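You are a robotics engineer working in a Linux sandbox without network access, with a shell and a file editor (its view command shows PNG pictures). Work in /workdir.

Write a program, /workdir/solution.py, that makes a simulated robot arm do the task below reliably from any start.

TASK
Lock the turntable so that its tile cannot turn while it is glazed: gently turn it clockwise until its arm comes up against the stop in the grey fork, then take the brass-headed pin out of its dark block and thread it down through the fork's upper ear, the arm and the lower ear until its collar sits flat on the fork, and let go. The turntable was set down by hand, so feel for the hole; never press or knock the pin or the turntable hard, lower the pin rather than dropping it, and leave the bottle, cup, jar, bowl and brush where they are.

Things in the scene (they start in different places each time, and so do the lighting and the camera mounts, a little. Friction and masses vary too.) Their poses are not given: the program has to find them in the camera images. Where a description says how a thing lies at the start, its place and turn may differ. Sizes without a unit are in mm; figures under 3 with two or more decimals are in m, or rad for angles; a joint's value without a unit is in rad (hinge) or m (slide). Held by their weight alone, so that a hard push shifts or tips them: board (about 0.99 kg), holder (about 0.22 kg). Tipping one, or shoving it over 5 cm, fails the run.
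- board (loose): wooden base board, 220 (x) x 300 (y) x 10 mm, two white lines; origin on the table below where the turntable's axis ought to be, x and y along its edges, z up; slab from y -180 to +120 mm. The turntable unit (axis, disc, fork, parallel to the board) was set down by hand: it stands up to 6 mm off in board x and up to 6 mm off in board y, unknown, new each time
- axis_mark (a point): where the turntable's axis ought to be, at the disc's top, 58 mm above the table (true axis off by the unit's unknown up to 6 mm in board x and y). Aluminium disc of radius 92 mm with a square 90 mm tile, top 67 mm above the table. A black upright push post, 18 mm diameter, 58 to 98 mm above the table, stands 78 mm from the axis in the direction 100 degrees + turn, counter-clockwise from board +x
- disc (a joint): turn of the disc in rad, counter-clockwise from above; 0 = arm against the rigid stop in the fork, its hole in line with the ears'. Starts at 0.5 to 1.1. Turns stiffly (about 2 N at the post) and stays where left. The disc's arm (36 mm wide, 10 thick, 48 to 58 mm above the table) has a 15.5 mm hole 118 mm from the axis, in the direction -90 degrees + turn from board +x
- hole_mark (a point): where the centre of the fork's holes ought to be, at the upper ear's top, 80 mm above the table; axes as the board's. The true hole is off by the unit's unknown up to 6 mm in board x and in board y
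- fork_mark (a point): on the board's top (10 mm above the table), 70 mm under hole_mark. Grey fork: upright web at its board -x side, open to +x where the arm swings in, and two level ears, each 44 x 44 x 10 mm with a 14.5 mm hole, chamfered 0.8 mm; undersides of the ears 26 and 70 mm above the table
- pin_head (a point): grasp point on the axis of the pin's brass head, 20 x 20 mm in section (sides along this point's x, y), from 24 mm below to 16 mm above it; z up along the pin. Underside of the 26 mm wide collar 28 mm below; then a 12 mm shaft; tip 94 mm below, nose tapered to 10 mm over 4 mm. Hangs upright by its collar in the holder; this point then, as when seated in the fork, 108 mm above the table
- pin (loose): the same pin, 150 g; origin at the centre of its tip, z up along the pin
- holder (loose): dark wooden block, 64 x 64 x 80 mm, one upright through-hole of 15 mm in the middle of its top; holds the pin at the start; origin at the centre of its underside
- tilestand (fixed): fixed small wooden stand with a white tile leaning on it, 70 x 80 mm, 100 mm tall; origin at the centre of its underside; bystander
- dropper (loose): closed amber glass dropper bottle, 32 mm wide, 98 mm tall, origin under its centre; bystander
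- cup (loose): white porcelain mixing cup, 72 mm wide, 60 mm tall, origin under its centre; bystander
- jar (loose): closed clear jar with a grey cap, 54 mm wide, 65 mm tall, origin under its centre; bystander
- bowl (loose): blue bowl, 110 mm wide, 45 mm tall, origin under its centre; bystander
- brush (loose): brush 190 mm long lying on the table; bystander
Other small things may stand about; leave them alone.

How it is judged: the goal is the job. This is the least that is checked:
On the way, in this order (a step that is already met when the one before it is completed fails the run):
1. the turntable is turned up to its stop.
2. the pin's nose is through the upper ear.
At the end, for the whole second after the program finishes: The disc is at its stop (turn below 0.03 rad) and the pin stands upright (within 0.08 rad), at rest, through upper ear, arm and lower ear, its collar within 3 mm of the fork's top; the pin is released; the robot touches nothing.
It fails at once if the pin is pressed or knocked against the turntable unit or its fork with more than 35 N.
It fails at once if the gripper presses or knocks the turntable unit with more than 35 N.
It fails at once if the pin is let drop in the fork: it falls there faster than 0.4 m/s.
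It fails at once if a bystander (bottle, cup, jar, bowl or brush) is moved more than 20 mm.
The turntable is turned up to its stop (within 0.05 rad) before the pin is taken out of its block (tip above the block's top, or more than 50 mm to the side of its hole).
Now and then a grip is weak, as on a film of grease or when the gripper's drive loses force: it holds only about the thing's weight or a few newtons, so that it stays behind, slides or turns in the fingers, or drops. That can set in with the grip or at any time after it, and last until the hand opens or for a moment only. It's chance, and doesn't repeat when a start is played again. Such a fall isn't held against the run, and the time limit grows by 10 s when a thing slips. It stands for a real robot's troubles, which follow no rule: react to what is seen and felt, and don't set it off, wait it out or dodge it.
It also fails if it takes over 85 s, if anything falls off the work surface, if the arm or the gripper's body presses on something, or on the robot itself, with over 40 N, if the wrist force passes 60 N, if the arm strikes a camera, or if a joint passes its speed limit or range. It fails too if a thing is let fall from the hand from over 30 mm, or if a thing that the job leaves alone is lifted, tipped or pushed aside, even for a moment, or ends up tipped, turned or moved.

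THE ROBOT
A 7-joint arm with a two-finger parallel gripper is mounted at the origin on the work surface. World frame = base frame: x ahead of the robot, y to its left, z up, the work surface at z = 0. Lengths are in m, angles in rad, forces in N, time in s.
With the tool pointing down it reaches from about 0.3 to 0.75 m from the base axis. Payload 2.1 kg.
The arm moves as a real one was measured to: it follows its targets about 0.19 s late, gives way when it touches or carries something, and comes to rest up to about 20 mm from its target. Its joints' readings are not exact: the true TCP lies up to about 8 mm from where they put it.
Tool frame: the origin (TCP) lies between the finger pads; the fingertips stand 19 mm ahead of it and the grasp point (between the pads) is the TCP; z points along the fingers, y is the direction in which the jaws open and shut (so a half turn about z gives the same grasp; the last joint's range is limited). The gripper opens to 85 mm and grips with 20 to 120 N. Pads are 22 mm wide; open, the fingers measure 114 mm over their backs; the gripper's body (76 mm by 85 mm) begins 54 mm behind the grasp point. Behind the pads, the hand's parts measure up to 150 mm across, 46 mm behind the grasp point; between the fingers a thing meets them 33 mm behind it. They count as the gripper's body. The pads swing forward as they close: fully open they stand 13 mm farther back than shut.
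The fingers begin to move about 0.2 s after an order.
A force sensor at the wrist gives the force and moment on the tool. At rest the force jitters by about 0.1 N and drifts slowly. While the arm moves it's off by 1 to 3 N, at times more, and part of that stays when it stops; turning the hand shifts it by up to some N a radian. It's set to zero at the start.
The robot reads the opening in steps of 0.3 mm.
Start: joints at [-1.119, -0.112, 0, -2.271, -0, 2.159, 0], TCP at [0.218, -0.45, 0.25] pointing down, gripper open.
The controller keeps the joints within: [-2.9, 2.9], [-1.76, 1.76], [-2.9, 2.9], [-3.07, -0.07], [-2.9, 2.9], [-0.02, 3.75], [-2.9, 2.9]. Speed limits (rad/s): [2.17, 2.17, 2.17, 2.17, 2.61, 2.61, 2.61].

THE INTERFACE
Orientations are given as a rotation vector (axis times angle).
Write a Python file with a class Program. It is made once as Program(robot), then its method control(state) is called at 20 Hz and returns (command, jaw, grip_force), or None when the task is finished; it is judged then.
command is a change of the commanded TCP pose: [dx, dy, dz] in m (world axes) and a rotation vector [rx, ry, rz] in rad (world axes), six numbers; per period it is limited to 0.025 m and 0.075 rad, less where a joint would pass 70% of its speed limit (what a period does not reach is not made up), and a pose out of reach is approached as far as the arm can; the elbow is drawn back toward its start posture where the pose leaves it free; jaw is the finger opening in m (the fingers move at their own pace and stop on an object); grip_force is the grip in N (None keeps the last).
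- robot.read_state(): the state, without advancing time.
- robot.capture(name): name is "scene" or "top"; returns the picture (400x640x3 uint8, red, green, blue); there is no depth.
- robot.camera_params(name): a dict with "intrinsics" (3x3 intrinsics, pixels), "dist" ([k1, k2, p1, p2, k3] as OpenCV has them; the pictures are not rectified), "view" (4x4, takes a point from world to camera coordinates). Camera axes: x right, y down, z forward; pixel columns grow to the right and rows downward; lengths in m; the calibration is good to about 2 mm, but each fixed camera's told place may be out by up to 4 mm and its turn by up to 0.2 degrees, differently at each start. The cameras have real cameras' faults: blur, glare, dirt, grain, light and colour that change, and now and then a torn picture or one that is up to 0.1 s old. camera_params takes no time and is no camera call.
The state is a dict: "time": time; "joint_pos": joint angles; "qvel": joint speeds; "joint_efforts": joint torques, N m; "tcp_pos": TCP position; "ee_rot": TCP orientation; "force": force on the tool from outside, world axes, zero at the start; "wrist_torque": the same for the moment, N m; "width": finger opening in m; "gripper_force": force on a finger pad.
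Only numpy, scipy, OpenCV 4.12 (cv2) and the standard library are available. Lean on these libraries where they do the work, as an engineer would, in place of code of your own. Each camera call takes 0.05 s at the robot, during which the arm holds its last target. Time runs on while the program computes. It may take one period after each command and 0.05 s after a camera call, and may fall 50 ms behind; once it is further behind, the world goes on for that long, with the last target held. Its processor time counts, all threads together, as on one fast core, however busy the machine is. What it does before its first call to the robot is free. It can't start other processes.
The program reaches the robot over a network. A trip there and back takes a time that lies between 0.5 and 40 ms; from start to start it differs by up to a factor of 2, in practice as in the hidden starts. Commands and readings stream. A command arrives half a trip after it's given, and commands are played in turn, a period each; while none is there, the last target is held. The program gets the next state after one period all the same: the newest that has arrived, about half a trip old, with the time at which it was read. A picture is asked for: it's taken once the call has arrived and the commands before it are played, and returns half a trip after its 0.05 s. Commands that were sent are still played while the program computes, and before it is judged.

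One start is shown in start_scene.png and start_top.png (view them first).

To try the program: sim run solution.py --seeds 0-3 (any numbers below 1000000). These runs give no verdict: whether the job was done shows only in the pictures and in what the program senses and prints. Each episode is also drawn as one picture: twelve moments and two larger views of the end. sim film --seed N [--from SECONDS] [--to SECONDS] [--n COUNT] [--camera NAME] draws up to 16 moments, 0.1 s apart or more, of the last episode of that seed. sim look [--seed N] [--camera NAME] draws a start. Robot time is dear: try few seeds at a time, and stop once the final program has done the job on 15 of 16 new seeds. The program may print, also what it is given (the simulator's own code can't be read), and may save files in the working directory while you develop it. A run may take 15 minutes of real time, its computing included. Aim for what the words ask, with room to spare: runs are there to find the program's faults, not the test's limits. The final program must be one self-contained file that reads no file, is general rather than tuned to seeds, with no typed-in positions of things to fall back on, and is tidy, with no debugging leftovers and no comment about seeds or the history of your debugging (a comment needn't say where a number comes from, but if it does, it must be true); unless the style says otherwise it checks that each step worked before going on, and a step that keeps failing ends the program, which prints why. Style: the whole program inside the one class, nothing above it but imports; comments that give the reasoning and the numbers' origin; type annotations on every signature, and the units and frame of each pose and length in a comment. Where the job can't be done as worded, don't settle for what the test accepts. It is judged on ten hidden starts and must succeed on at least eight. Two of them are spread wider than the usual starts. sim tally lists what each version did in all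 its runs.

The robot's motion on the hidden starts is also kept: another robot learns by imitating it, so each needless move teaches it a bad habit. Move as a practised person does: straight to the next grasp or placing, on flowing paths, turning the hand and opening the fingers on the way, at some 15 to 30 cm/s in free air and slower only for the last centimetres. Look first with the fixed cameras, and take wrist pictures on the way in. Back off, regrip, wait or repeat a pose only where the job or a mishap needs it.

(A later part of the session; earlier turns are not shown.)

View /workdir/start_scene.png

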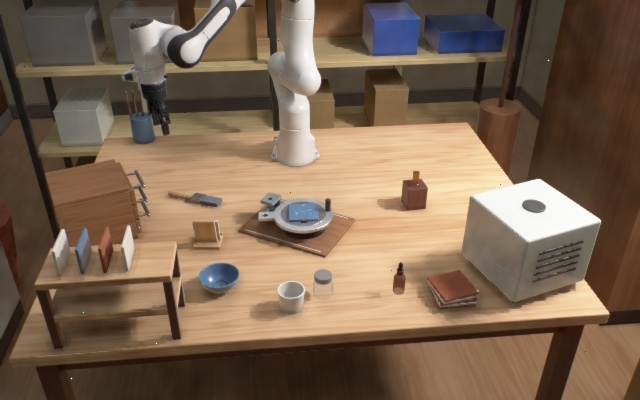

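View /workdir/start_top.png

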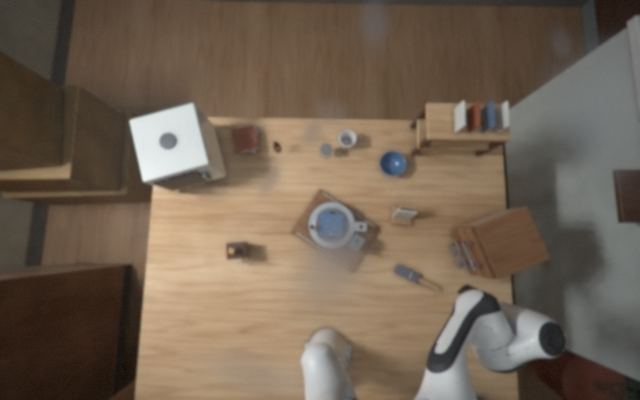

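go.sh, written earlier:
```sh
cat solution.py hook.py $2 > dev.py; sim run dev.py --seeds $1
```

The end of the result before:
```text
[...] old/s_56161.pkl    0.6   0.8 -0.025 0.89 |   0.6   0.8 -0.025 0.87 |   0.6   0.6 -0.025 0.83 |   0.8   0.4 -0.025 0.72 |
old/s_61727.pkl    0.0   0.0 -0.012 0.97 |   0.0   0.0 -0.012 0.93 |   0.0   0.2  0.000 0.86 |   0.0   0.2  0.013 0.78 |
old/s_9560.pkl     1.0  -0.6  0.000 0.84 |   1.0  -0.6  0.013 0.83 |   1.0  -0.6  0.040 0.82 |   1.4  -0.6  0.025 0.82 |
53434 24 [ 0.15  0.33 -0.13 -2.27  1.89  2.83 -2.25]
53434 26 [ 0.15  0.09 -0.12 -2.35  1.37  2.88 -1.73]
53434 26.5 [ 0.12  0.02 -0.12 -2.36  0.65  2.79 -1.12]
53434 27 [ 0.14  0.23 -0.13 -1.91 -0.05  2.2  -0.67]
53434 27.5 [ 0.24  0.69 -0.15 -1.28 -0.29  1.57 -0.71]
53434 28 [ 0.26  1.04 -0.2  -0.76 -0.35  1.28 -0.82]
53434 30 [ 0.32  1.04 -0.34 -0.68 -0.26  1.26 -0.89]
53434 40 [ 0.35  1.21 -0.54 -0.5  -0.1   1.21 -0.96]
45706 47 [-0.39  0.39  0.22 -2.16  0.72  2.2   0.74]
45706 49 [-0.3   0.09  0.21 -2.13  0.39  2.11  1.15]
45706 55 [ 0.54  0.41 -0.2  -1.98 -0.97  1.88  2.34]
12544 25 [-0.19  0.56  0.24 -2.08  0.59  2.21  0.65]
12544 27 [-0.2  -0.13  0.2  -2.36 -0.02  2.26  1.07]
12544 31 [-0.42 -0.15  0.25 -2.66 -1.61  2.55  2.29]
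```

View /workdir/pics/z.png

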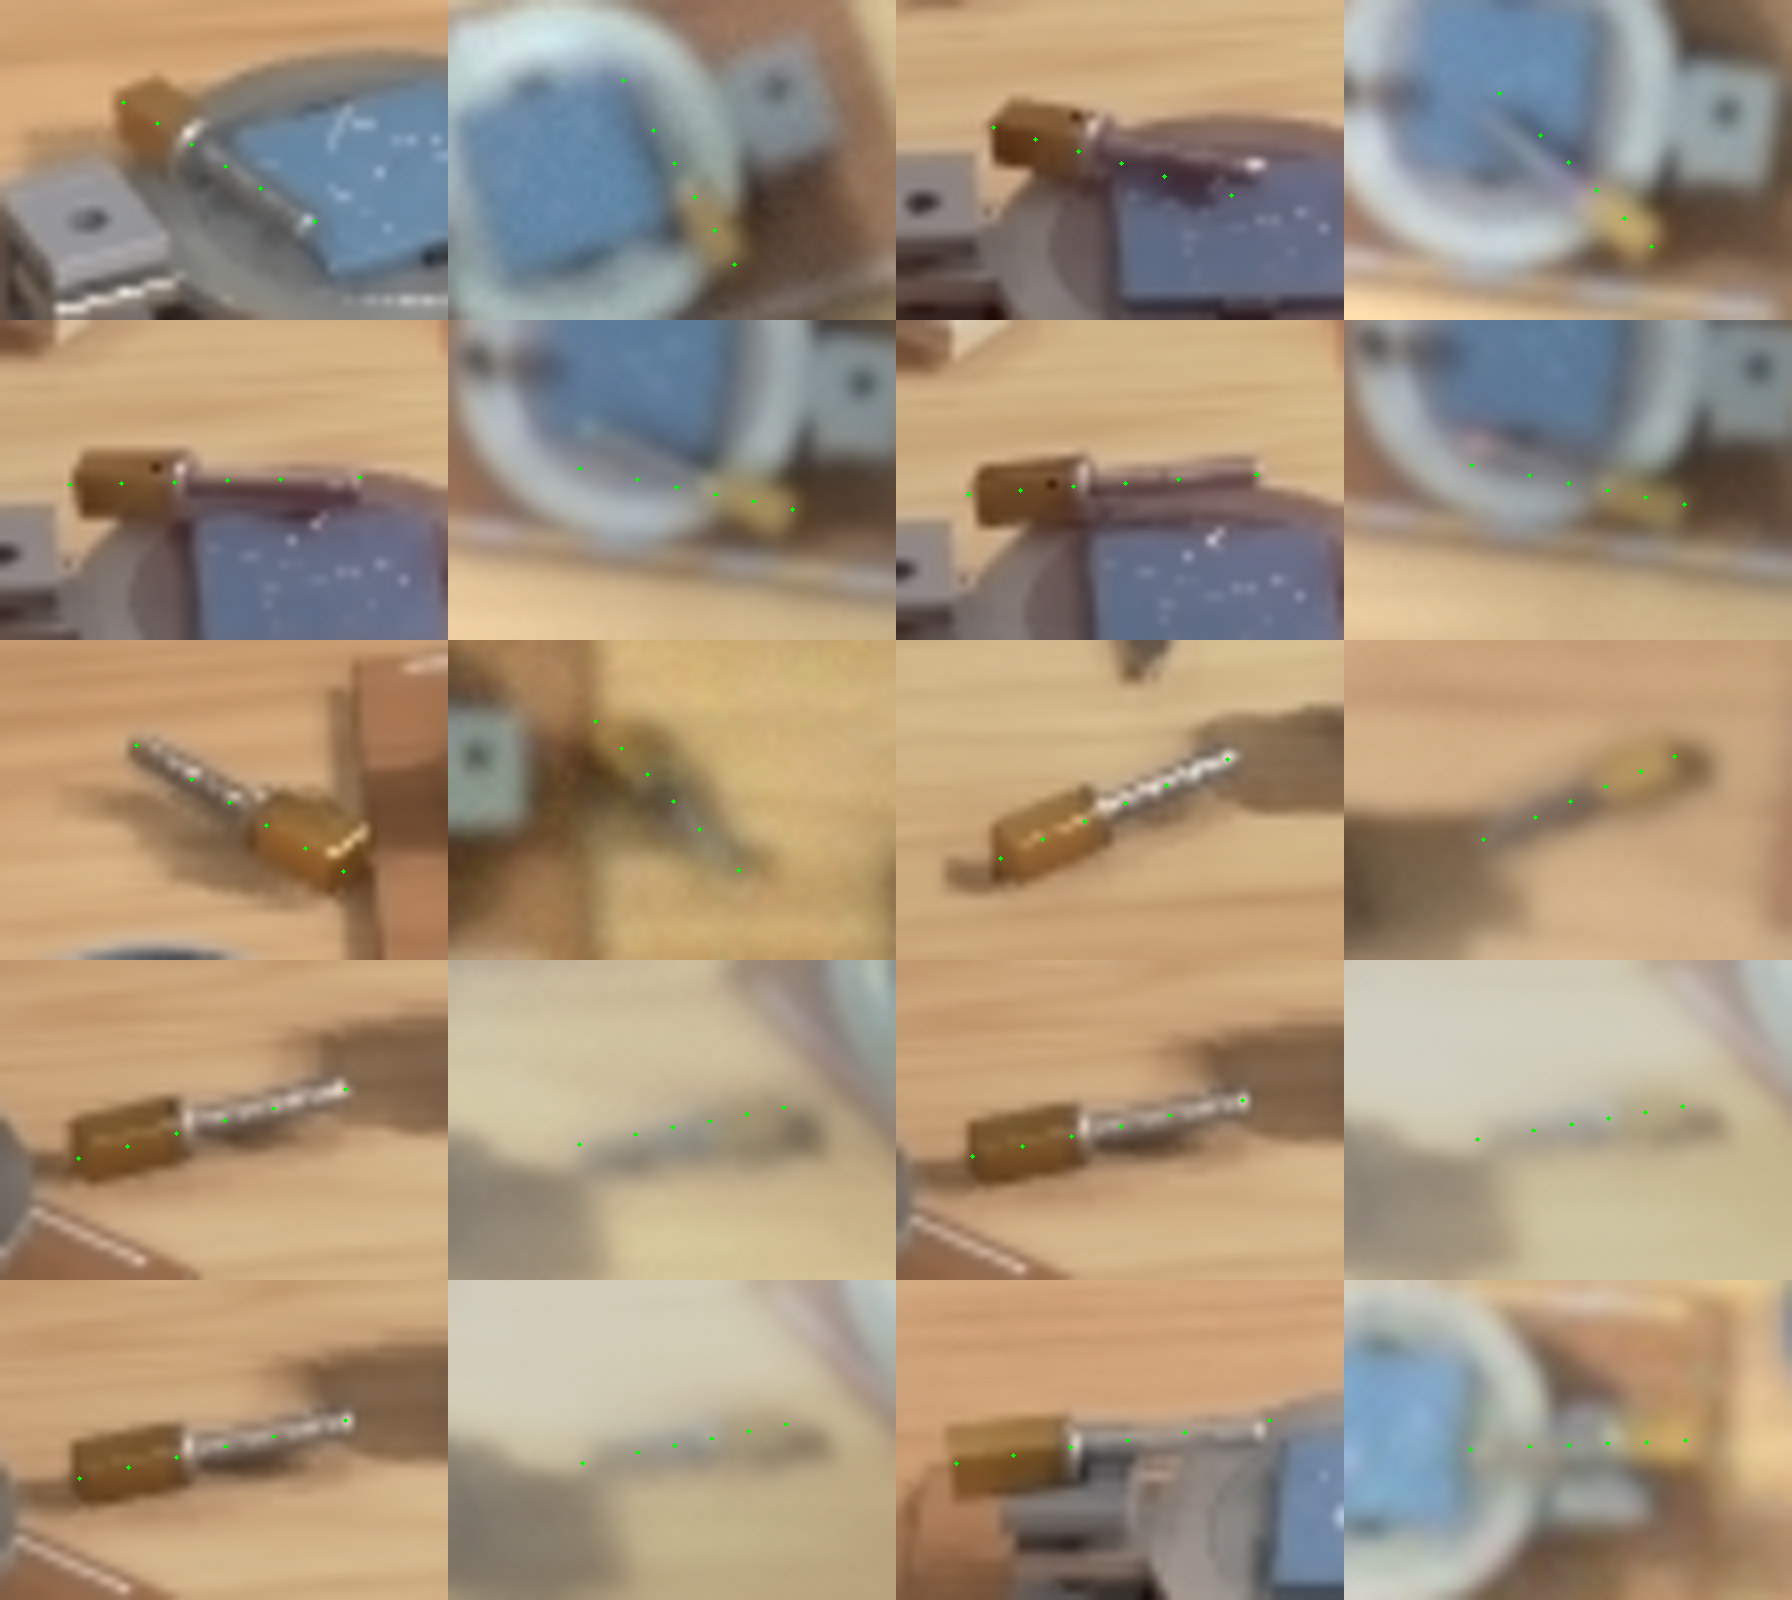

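```bash
cd /workdir && cat -n solution.py | sed -n 1,420p
```

```bash
cd /workdir && cat -n solution.py | sed -n 421,800p
```

```bash
cd /workdir && cat -n solution.py | sed -n 801,1300p; cat ed.py go.sh hook.py d1.py
```

```text
     1	from collections.abc import Callable, Generator, Iterator
     2	
     3	import cv2
     4	import numpy as np
     5	from scipy import linalg, ndimage, optimize, special
     6	from scipy.spatial.transform import Rotation
     7	
     8	
     9	class Program:
    10	    """Turn the turntable to its stop, then lock it with the pin.
    11	
    12	    Units are m, rad, N and s; only the solids of the shape models are typed in mm.
    13	    Two frames are used, both with the world's axes:
    14	      scene frame  where the scene camera, as calibrated, puts a thing of known height;
    15	      arm frame    where the joint readings put the TCP.
    16	    They differ by up to 2 cm, and the pin's nose finds the hole only within 3 mm. So the
    17	    difference is estimated as the work goes on, from pictures of the fingers and the pin
    18	    and from touch. Each step is a generator that yields one command per period.
    19	    """
    20	
    21	    Steps = Iterator[np.ndarray]
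    22	    Checked = Generator[np.ndarray, None, bool]  # a step that tells whether it worked
    23	    Solid = tuple[str, np.ndarray, np.ndarray]  # "box" or "rod", low and high corner (m, its part's frame)
    24	    Frame = tuple[np.ndarray, np.ndarray]  # a part's rotation matrix and origin (m, scene frame)
    25	
    26	    DT = 0.05  # s, one period
    27	    UP = np.array([0.0, 0.0, 1.0])
    28	    TRIES = 4  # of any one step
    29	
    30	    # From the task's description (m; heights are above the table).
    31	    POST_RADIUS, POST_ORBIT, POST_BEARING = 0.009, 0.078, np.radians(100)
    32	    HOLE_ORBIT, FORK_TOP = 0.118, 0.080
    33	    HOLDER_TOP, SHAFT = 0.080, 0.066
    34	    PLAY = 0.00225  # the 10 mm nose in the 14.5 mm hole
    35	
    36	    PUSH_HEIGHT = 0.096  # m, TCP: the fingertips cover the post's upper half and clear the disc by 2 cm
    37	    GRASP_RISE = 0.030  # m, TCP above the collar's underside; the fingertips clear the collar by 7 mm
    38	    CARRY_GAP = 0.050  # m, tip above the fork: clears post and tile stand (0.1 m) even if the pin slides 3 cm
    39	    AIM_GAP = 0.030  # m, tip above the fork: from here up the camera sees it clear of the grey ear
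    40	    OPENING = 0.046  # m, leaves 13 mm on each side of the post or the pin's head
    41	    GRIP = 60.0  # N
    42	    MOST_TWIST = 2.6  # rad of the last joint's 2.9
    43	    SPEED, TURN_SPEED = 0.27, 1.2  # m/s and rad/s in free air
    44	
    45	    # The arm's geometry (modified DH rows a, d, alpha); it reproduces the TCP readings.
    46	    LINKS = ((0, 0.333, 0), (0, 0, -np.pi / 2), (0, 0.316, np.pi / 2), (0.0825, 0, np.pi / 2),
    47	             (-0.0825, 0.384, -np.pi / 2), (0, 0, np.pi / 2), (0.088, 0, np.pi / 2))
    48	    TCP_REACH, FLANGE_REACH = 0.2614, 0.1  # m, along the last joint's axis
    49	    # True minus read joint angles (rad), fitted to pictures of the hand and to touches in practice runs.
    50	    JOINT_ZERO = np.array([0.0, -0.001, 0.0043, 0.0035, 0.007, -0.030, 0.001])
    51	    # Springs and dry friction of a model that reproduces recorded moves; only their ratios matter.
    52	    JOINT_SPRING = np.diag([40.0, 30, 50, 25, 35, 25, 10])
    53	    FLANGE_SPRING = np.diag([217.0, 217, 217, 4.3, 4.3, 4.3])
    54	    FRICTION = np.array([0.6, 0.72, 0.48, 0.63, 0.56, 0.58, 0.23])
    55	    LAG = 0.18  # s by which the arm is expected to trail the plan
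    56	
    57	    def __init__(self, robot: object) -> None:
    58	        self.robot = robot
    59	        self.cameras = {name: robot.camera_params(name) for name in ("scene", "top")}
    60	        self.read(robot.read_state())
    61	        self.pos, self.rot = self.tcp, Rotation.from_matrix(self.tool)  # the planned TCP pose, arm frame
    62	        self.home = self.pos  # out of both cameras' way
    63	        # The pose that the commands so far add up to, as the robot reads poses.
    64	        self.sent = (np.array(self.state["tcp_pos"]), Rotation.from_rotvec(self.state["ee_rot"]))
    65	        self.trail = [(self.state["time"] - self.DT, self.pos, self.rot)]  # the plan's recent past
    66	        self.strokes: list[list[np.ndarray]] = []  # moves under way, as changes of pose per period
    67	        self.trim, self.boost = np.zeros(6), np.zeros(6)  # the servo's integral and friction terms
    68	        self.forces = [np.zeros(3)]  # wrist force of each period, world axes
    69	        self.jaw = self.state["width"]
    70	        self.slipped = False  # whether the grip has been weak since the pin was last sighted
    71	        self.job = self.work()
    72	
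    73	    def control(self, state: dict) -> tuple[np.ndarray, float, float] | None:
    74	        self.read(state)
    75	        self.forces.append(np.array(state["force"]))
    76	        self.slipped |= state["gripper_force"] < 0.75 * self.GRIP
    77	        try:
    78	            command = next(self.job, None)
    79	        except RuntimeError as reason:
    80	            print(f"Giving up: {reason}.")
    81	            return None
    82	        return None if command is None else (command, self.jaw, self.GRIP)
    83	
    84	    def read(self, state: dict) -> None:
    85	        """Take in a state, and work out the TCP's position (m) and the tool's axes (columns) in the arm frame."""
    86	        self.state = state
    87	        wrist = self.joint_frames(state["joint_pos"])[-1]
    88	        self.tool, self.tcp = wrist[:3, :3], wrist[:3, 3] + self.TCP_REACH * wrist[:3, 2]
    89	
    90	    # ------------------------------------------------------------------ the job
    91	
    92	    def work(self) -> Steps:
    93	        self.survey()
    94	        for _ in range(self.TRIES):
    95	            if (yield from self.turn_disc()) and (yield from self.reach_pin()):
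    96	                break
    97	        else:
    98	            raise RuntimeError("the disc does not come up to its stop")
    99	        gripped = yield from self.grasp_pin()
   100	        for tries_left in reversed(range(self.TRIES)):
   101	            if gripped and (yield from self.thread_pin()):
   102	                yield from self.let_go()
   103	            else:
   104	                yield from self.draw_back()
   105	            picture = self.look("scene")
   106	            if self.rise_in_fork(picture) == 0:
   107	                print("The turntable is locked.")
   108	                return
   109	            if tries_left:
   110	                gripped = yield from self.fetch_again(picture)
   111	        raise RuntimeError("the pin keeps getting away from the fingers")
   112	
   113	    def turn_disc(self) -> Checked:
   114	        """Straddle the post and push it round with one pad until the stop is felt.
   115	
   116	        The post is not gripped: that would force the arm's path errors on the loose board.
   117	        """
   118	        stop = self.unit[2] + self.POST_BEARING  # the post's bearing from the axis, from world +x
   119	        bearing = stop + self.unit[3]
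   120	        self.jaw = self.OPENING
   121	        # Tool x is radial, so the pads face along the post's circle.
   122	        # Of the two ways round, take the one that turns the hand least on the way there, if the wrist allows.
   123	        fits = self.bearing(self.post(stop)) - (stop - np.pi) < self.MOST_TWIST
   124	        rot = self.downward(bearing - np.pi * fits)
   125	        yield from self.travel(self.to_arm(self.post(bearing)), rot, 0.165, rise=0.7, sink=1.3, overlap=0.55)
   126	        self.sight_fingers()
   127	        self.steer(self.to_arm(self.post(bearing)), 0.5)
   128	        if not (yield from self.lower()):
   129	            return False
   130	
   131	        speed, drags, places = 0.0, [], []
   132	        while True:
   133	            # Where the post must be if the trailing pad is pushing it, and how much arc (m) that leaves.
   134	            ahead = np.array([np.sin(bearing), -np.cos(bearing), 0.0])
   135	            normal = self.tool[:, 1] * np.sign(self.tool[:, 1] @ ahead)
   136	            centre = self.to_scene(self.tcp - normal * (self.state["width"] / 2 - self.POST_RADIUS))
   137	            angle = self.wrap(self.bearing(centre[:2] - self.unit[:2]) - stop, 2 * np.pi)
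   138	            left = angle * self.POST_ORBIT
   139	            places.append(self.tcp)
   140	            if angle < self.unit[3] - 0.03:
   141	                drags.append(-self.forces[-1] @ ahead)
   142	            if left < 0.008 and len(drags) > 6:
   143	                # Measured against the recent drag, since turning the hand shifts the sensor's zero.
   144	                extra = np.mean(drags[-2:]) - np.median(drags[-20:-3])
   145	                stalled = (places[-1] - places[-4]) @ ahead < 0.0008
   146	                if extra > 3.5 or (extra > 1.5 and stalled):
   147	                    break
   148	            if left < -0.012 or (bearing - stop) * self.POST_ORBIT < -0.045:
   149	                break  # no stop felt, as when the board slides first: the next picture tells
   150	            speed = min(speed + 0.012, 0.075, max(0.015, 2.2 * (left - 0.006)))
   151	            turn = -speed * self.DT / self.POST_ORBIT
   152	            # Yield to any radial pull of the post on the pad.
   153	            outward = np.cross(self.UP, ahead)
   154	            give = 0.003 * self.DT * self.beyond(self.forces[-1] @ outward, 0.7, 4.0) * outward
   155	            yield self.tick(np.r_[self.post(bearing + turn) - self.post(bearing) + give, 0, 0, turn if bearing > stop else 0])
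   156	            bearing += turn
   157	
   158	        self.post_contact = (normal, self.to_arm(centre))
   159	        # Take the load off the pad, so that it rises without rubbing.
   160	        self.trim[:2] = 0
   161	        self.steer(self.tcp - 0.005 * ahead, 0.25)
   162	        yield from self.wait(0.15)
   163	        return True
   164	
   165	    def reach_pin(self) -> Checked:
   166	        """Bring the open fingers above the pin's head; false if the disc is seen off its stop."""
   167	        picture = yield from self.reach_head(self.holder_collar())
   168	        # The hand has left the turntable: check the turn, and whether the push shifted the board.
   169	        self.refit_unit(picture)
   170	        if self.unit[3] > 0.04:
   171	            yield from self.brake()
   172	            return False
   173	        self.centre_hole(picture)
   174	        # The pad lay on the post, which has now been seen. This fixes the frames' difference roughly
   175	        # along the scene camera's line of sight, where its pictures cannot.
   176	        normal, felt = self.post_contact
   177	        surprise = normal @ (felt - self.to_arm(self.post(self.unit[2] + self.unit[3] + self.POST_BEARING)))
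   178	        if abs(surprise) < 0.012:
   179	            self.fuse_offset(normal[None] @ self.offset_basis(felt), [surprise], [[0.0012 ** 2]])
   180	            self.steer(self.to_arm(self.collar + self.GRASP_RISE * self.UP), 0.5)
   181	        # From now on the background is the locked position, from the fork to the far side of the disc.
   182	        (left, top), (right, low) = np.round(self.project("scene", np.array([self.hole(), self.post(self.unit[2] + np.pi / 2)])))
   183	        region = np.s_[int(min(top, low)) - 25:int(max(top, low)) + 45, int(min(left, right)) - 22:int(max(left, right)) + 12]
   184	        self.background[region] = picture[region]
   185	        return True
   186	
   187	    def reach_head(self, collar: np.ndarray) -> Generator[np.ndarray, None, np.ndarray]:
   188	        """Set the fingers on their way down to an upright pin's head; returns the picture taken meanwhile.
   189	
   190	        `collar` is the middle of the collar's underside (m, scene frame).
   191	        """
   192	        self.collar = collar
   193	        head = collar + self.GRASP_RISE * self.UP
   194	        # Of the four ways to grip the square head, take one that the wrist allows, that keeps the
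   195	        # knuckles off whatever stands near, and that needs little turning now and on the way to the fork.
   196	        yaws = [yaw for yaw in self.head_yaw + np.arange(4) * np.pi / 2 if abs(self.twist(yaw, head)) < self.MOST_TWIST]
   197	        costs = [np.linalg.norm(self.turn_to(self.downward(yaw), head)) + 0.7 * abs(self.askew(self.downward(yaw)))
   198	                 + 25 * max(self.crowding(head, yaw) - 0.08, 0) for yaw in yaws]
   199	        yaw = yaws[np.argmin(costs)]
   200	        self.jaw = self.OPENING
   201	        yield from self.travel(self.to_arm(head), self.downward(yaw), head[2] + 0.067,
   202	                               rise=0.45, sink=1.4, overlap=0.45)
   203	        picture = self.sight_fingers()
   204	        self.steer(self.to_arm(head), 0.5)
   205	        yield self.tick()
   206	        return picture
   207	
   208	    def grasp_pin(self) -> Checked:
   209	        """Come down round the upright pin's head, close on it, and note how the pin lies in the hand."""
   210	        if not (yield from self.lower()):
   211	            return False
   212	        for _ in range(10):
   213	            if np.linalg.norm((self.pos - self.tcp)[:2]) < 0.0025:
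   214	                break
   215	            yield self.tick()
   216	        if self.top_is_stale:  # the hand is at rest and off the turntable, so this costs no smoothness
   217	            self.renew_top_view()
   218	        if not (yield from self.close()):
   219	            return False
   220	        self.hold(self.collar - self.SHAFT * self.UP, self.UP, [0.0012, 0.0012, 0.0008, 0.008])
   221	        return True
   222	
   223	    def close(self) -> Checked:
   224	        """Shut the fingers until they rest; true if they press on something of the head's size."""
   225	        self.jaw = 0.0
   226	        widths = []
   227	        for _ in range(20):
   228	            yield self.tick()
   229	            widths.append(self.state["width"])
   230	            if self.state["gripper_force"] > 0.75 * self.GRIP and np.ptp(widths[-3:]) < 0.0004:
   231	                return self.holding() and widths[-1] < 0.029
   232	        return False  # on nothing, or with a weak grip: better to open and try again than to carry it so
   233	
   234	    def holding(self) -> bool:
   235	        """Without the 20 mm head between them the fingers shut."""
   236	        return self.state["width"] > 0.015
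   237	
   238	    def hold(self, tip: np.ndarray, axis: np.ndarray, doubt: list[float]) -> None:
   239	        """Start the estimate of how the pin lies in the hand from its tip (m) and axis, both in the scene frame.
   240	
   241	        self.pin holds the tip (m, tool frame) and the angle (rad) by which the head leans from the
   242	        tool's -z toward its x; `doubt` is the spread of those four.
   243	        """
   244	        # The jaws draw the pin into their middle plane; within that it stays as it was.
   245	        axis = axis @ self.tool
   246	        self.pin = np.r_[(tip - self.to_scene(self.tcp)) @ self.tool * [1, 0, 1], np.arctan2(axis[0], -axis[2])]
   247	        self.pin_cov = np.diag(doubt) ** 2
   248	        self.slipped = False
   249	
   250	    def pin_axes(self) -> tuple[np.ndarray, np.ndarray]:
   251	        """The pin's direction from tip to head (tool frame), and how that changes per rad of its lean."""
   252	        c, s = np.cos(self.pin[3]), np.sin(self.pin[3])
   253	        return np.array([s, 0, -c]), np.array([c, 0, s])
   254	
   255	    def askew(self, rot: Rotation) -> float:
   256	        """The turn (rad) that would bring the jaws within 0.5 rad of the scene camera's line of sight to the fork.
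   257	
   258	        Held so, a pin that swings between the pads swings in plain view.
   259	        """
   260	        view = self.bearing(self.eye("scene") - self.hole())
   261	        return self.beyond(self.wrap(view - self.bearing(rot.apply([0, 1, 0])), np.pi), 0.5, np.pi)
   262	
   263	    def thread_pin(self) -> Checked:
   264	        """Carry the pin to the fork and feel it home; false if it is lost on the way."""
   265	        rot = self.upright(self.rot)
   266	        rot = Rotation.from_rotvec(self.askew(rot) * self.UP) * rot
   267	        yield from self.travel(self.over_hole(self.AIM_GAP, rot), rot, self.over_hole(self.CARRY_GAP, rot)[2],
   268	                               rise=0.9, sink=0.8, overlap=0.8, loaded=True)
   269	        misses = []  # TCP x, y (m, arm frame) at which the nose came down on the ear
   270	        for _ in range(self.TRIES):
   271	            if not (yield from self.aim()):
   272	                return False
   273	            for _ in range(5):
   274	                if (yield from self.probe(misses)):
   275	                    if (yield from self.slide_home()):
   276	                        return True
   277	                    misses = []
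   278	                    break
   279	                if self.slipped or not self.holding():
   280	                    break
   281	            if not self.holding():
   282	                return False
   283	            # Out again for a new look, as the pin may have shifted in the fingers.
   284	            self.slipped = True
   285	            self.steer(np.r_[self.tcp[:2], self.over_hole(self.AIM_GAP, self.rot)[2]], 0.8 + 8 * max(self.depth(), 0))
   286	            yield from self.wait()
   287	        raise RuntimeError("the pin does not go through the fork")
   288	
   289	    def upright(self, rot: Rotation) -> Rotation:
   290	        """The hand's orientation nearest to `rot` that holds the pin upright."""
   291	        return Rotation.align_vectors(self.UP, rot.apply(self.pin_axes()[0]))[0] * rot
   292	
   293	    def over_hole(self, gap: float, rot: Rotation) -> np.ndarray:
   294	        """TCP position (m, arm frame) that puts the pin's tip `gap` m above the hole, with the hand at `rot`."""
   295	        return self.to_arm(self.hole()) + gap * self.UP - rot.apply(self.pin[:3])
   296	
   297	    def depth(self) -> float:
   298	        """How far the pin's tip is below the fork's top, in m."""
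   299	        return self.over_hole(0.0, self.rot)[2] - self.tcp[2]
   300	
   301	    def aim(self) -> Checked:
   302	        """Sight the pin as it comes to hang above the fork, and right it if it leans; false if it is gone."""
   303	        for _ in range(3):
   304	            yield from self.settle()
   305	            if not self.holding():
   306	                return False
   307	            if not self.sight_tip():
   308	                break
   309	            rot = self.upright(self.rot)
   310	            self.stroke(np.r_[self.over_hole(self.AIM_GAP, rot) - self.goal(), (rot * self.rot.inv()).as_rotvec()], 0.7)
   311	            yield from self.wait()
   312	        self.zero = np.mean(self.forces[-4:], axis=0)  # the sensor's reading with the pin hanging free
   313	        return True
   314	
   315	    def likeliest_hole(self, misses: list[np.ndarray]) -> np.ndarray:
   316	        """TCP x, y (m, arm frame) with the best chance of entering, given the estimate and the `misses`."""
   317	        expected = self.over_hole(0.0, self.rot)[:2]
   318	        if not misses:
   319	            return expected
   320	        steps = np.arange(-24, 25) * 0.0005
   321	        offsets = np.stack(np.meshgrid(steps, steps), axis=-1)
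   322	        cov = (self.tool @ self.pin_cov[:3, :3] @ self.tool.T)[:2, :2] + np.diag([0.002, 0.0013]) ** 2  # the hole's own doubt
   323	        chance = np.exp(-0.5 * (offsets @ np.linalg.inv(cov) * offsets).sum(axis=-1))
   324	        for miss in misses:
   325	            chance *= 1 - 0.97 * special.expit((self.PLAY - np.linalg.norm(expected + offsets - miss, axis=-1)) / 0.0003)
   326	        return expected + offsets.reshape(-1, 2)[ndimage.gaussian_filter(chance, 2.5).argmax()]
   327	
   328	    def probe(self, misses: list[np.ndarray]) -> Checked:
   329	        """Lower the nose where the hole most likely is; true once it is in, else add the place to `misses`.
   330	
   331	        After a miss the pin is lifted across, not slid: dragging its tip would turn it in a weak grip.
   332	        """
   333	        goal = self.likeliest_hole(misses)
   334	        if self.depth() > -0.003:
   335	            self.steer(np.r_[self.goal()[:2], self.tcp[2] + 0.004], 0.3)
   336	            yield from self.wait(0.3)
   337	            self.steer(np.r_[goal, self.goal()[2]], 0.3)
   338	            yield from self.wait(0.4)
   339	        else:
   340	            self.steer(np.r_[goal, self.goal()[2]], 0.45)
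   341	        speed, free, pressed = 0.0, [], 0
   342	        while self.holding() and self.depth() < 0.010:
   343	            force = self.forces[-1] - self.zero
   344	            if force[2] > (3.0 if self.depth() < -0.008 else 1.6):
   345	                pressed += 1  # a few periods let the chamfer guide the nose in
   346	                if pressed > 4:
   347	                    self.note_touch()
   348	                    misses.append(self.tcp[:2] + (self.tool - self.rot.as_matrix())[:2] @ self.pin[:3])
   349	                    return False
   350	                self.steer(np.r_[self.goal()[:2], max(self.goal()[2], self.tcp[2] - 0.003)], 0.1)
   351	                yield self.tick(np.r_[2 * self.give_way(force), 0, 0, 0, 0])
   352	                continue
   353	            if self.depth() < -0.005:
   354	                free.append(self.forces[-1])
   355	                self.zero = np.mean(free[-10:], axis=0) if len(free) > 4 else self.zero
   356	            gap = self.pos[2] - self.over_hole(0.0, self.rot)[2]
   357	            speed = min(speed + 0.012, 0.055, max(0.02, 3.0 * gap))
   358	            yield self.tick(np.r_[self.give_way(force) * (self.depth() > 0.002), -speed * self.DT, 0, 0, 0])
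   359	        return self.holding()
   360	
   361	    def note_touch(self) -> None:
   362	        """The nose rests on the ear, which gives the tip's height."""
   363	        if abs(self.depth()) > 0.003:  # more than the arm's errors explain
   364	            self.doubt_grip()
   365	        self.fuse_pin(np.r_[self.tool[2], 0][None], [self.depth()], [[0.0005 ** 2]])
   366	
   367	    def slide_home(self) -> Checked:
   368	        """Lower the pin, yielding sideways, until its collar bears on the fork."""
   369	        speed, blocked = 0.02, 0
   370	        while self.holding() and blocked < 40 and self.depth() < self.SHAFT + 0.015:
   371	            force = self.forces[-1] - self.zero
   372	            # The last edge that could stop the nose is the lower ear's, 44 mm down; after it comes the collar.
   373	            if self.depth() > 0.056 and min(push[2] for push in self.forces[-2:]) - self.zero[2] > 2.5:
   374	                return True
   375	            left = self.pos[2] - self.over_hole(-self.SHAFT, self.rot)[2]
   376	            speed = min(speed + 0.008, 0.06, max(0.018, 3.5 * left))
   377	            shift = self.give_way(force)
   378	            if force[2] > 3.0:
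   379	                # On a lower hole's rim the pin leans. Circling the head about the upper ear swings the nose about.
   380	                blocked += 1
   381	                shift = shift + 0.0006 * np.array([np.cos(blocked / 5), np.sin(blocked / 5)]) * (blocked > 5)
   382	                speed = 0.015
   383	            # Sink freely, but settle on a push of 5 N.
   384	            spare = 5.0 - force[2]
   385	            sink = min(spare / 3, 1) * speed if spare > 0 else max(0.003 * spare, -0.02)
   386	            yield self.tick(np.r_[shift, -sink * self.DT, 0, 0, 0])
   387	        return False
   388	
   389	    def give_way(self, force: np.ndarray) -> np.ndarray:
   390	        """This period's sideways shift (m, world x and y) that eases a sideways force (N) on the pin."""
   391	        return 0.003 * self.DT * self.beyond(force[:2], 0.6, 4.0)
   392	
   393	    def let_go(self) -> Steps:
   394	        """Open the fingers and draw them back until they are clear of the head."""
   395	        self.steer(self.tcp, 0.2)
   396	        self.jaw = self.OPENING
   397	        for _ in range(20):
   398	            yield self.tick()
   399	            if self.state["width"] > 0.026:
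   400	                break
   401	        self.stroke(-0.07 * self.rot.apply(self.UP), 0.9)
   402	        yield from self.wait(1.0)
   403	
   404	    # ------------------------------------------------------------------ when the pin gets away
   405	
   406	    def draw_back(self) -> Steps:
   407	        """Open the empty hand and lift it clear of wherever the pin has come to rest."""
   408	        self.jaw = self.OPENING
   409	        yield from self.brake()
   410	        self.steer(np.r_[self.pos[:2], max(self.pos[2], 0.215)], 1.0)
   411	        yield from self.wait(1.1)
   412	
   413	    def fetch_again(self, picture: np.ndarray) -> Checked:
   414	        """Grip the pin anew, whether it hangs in its holder, stands in the fork or lies somewhere."""
   415	        self.refit_unit(picture)
   416	        if self.unit[3] > 0.04:  # the falling pin has knocked the disc off its stop
   417	            yield from self.turn_disc()
   418	            return False
   419	        rise = self.rise_in_fork(picture)
   420	        poses, _ = self.fit_holder({"scene": self.edge_tensor(picture)}, {"scene": self.holder[:2]})
```

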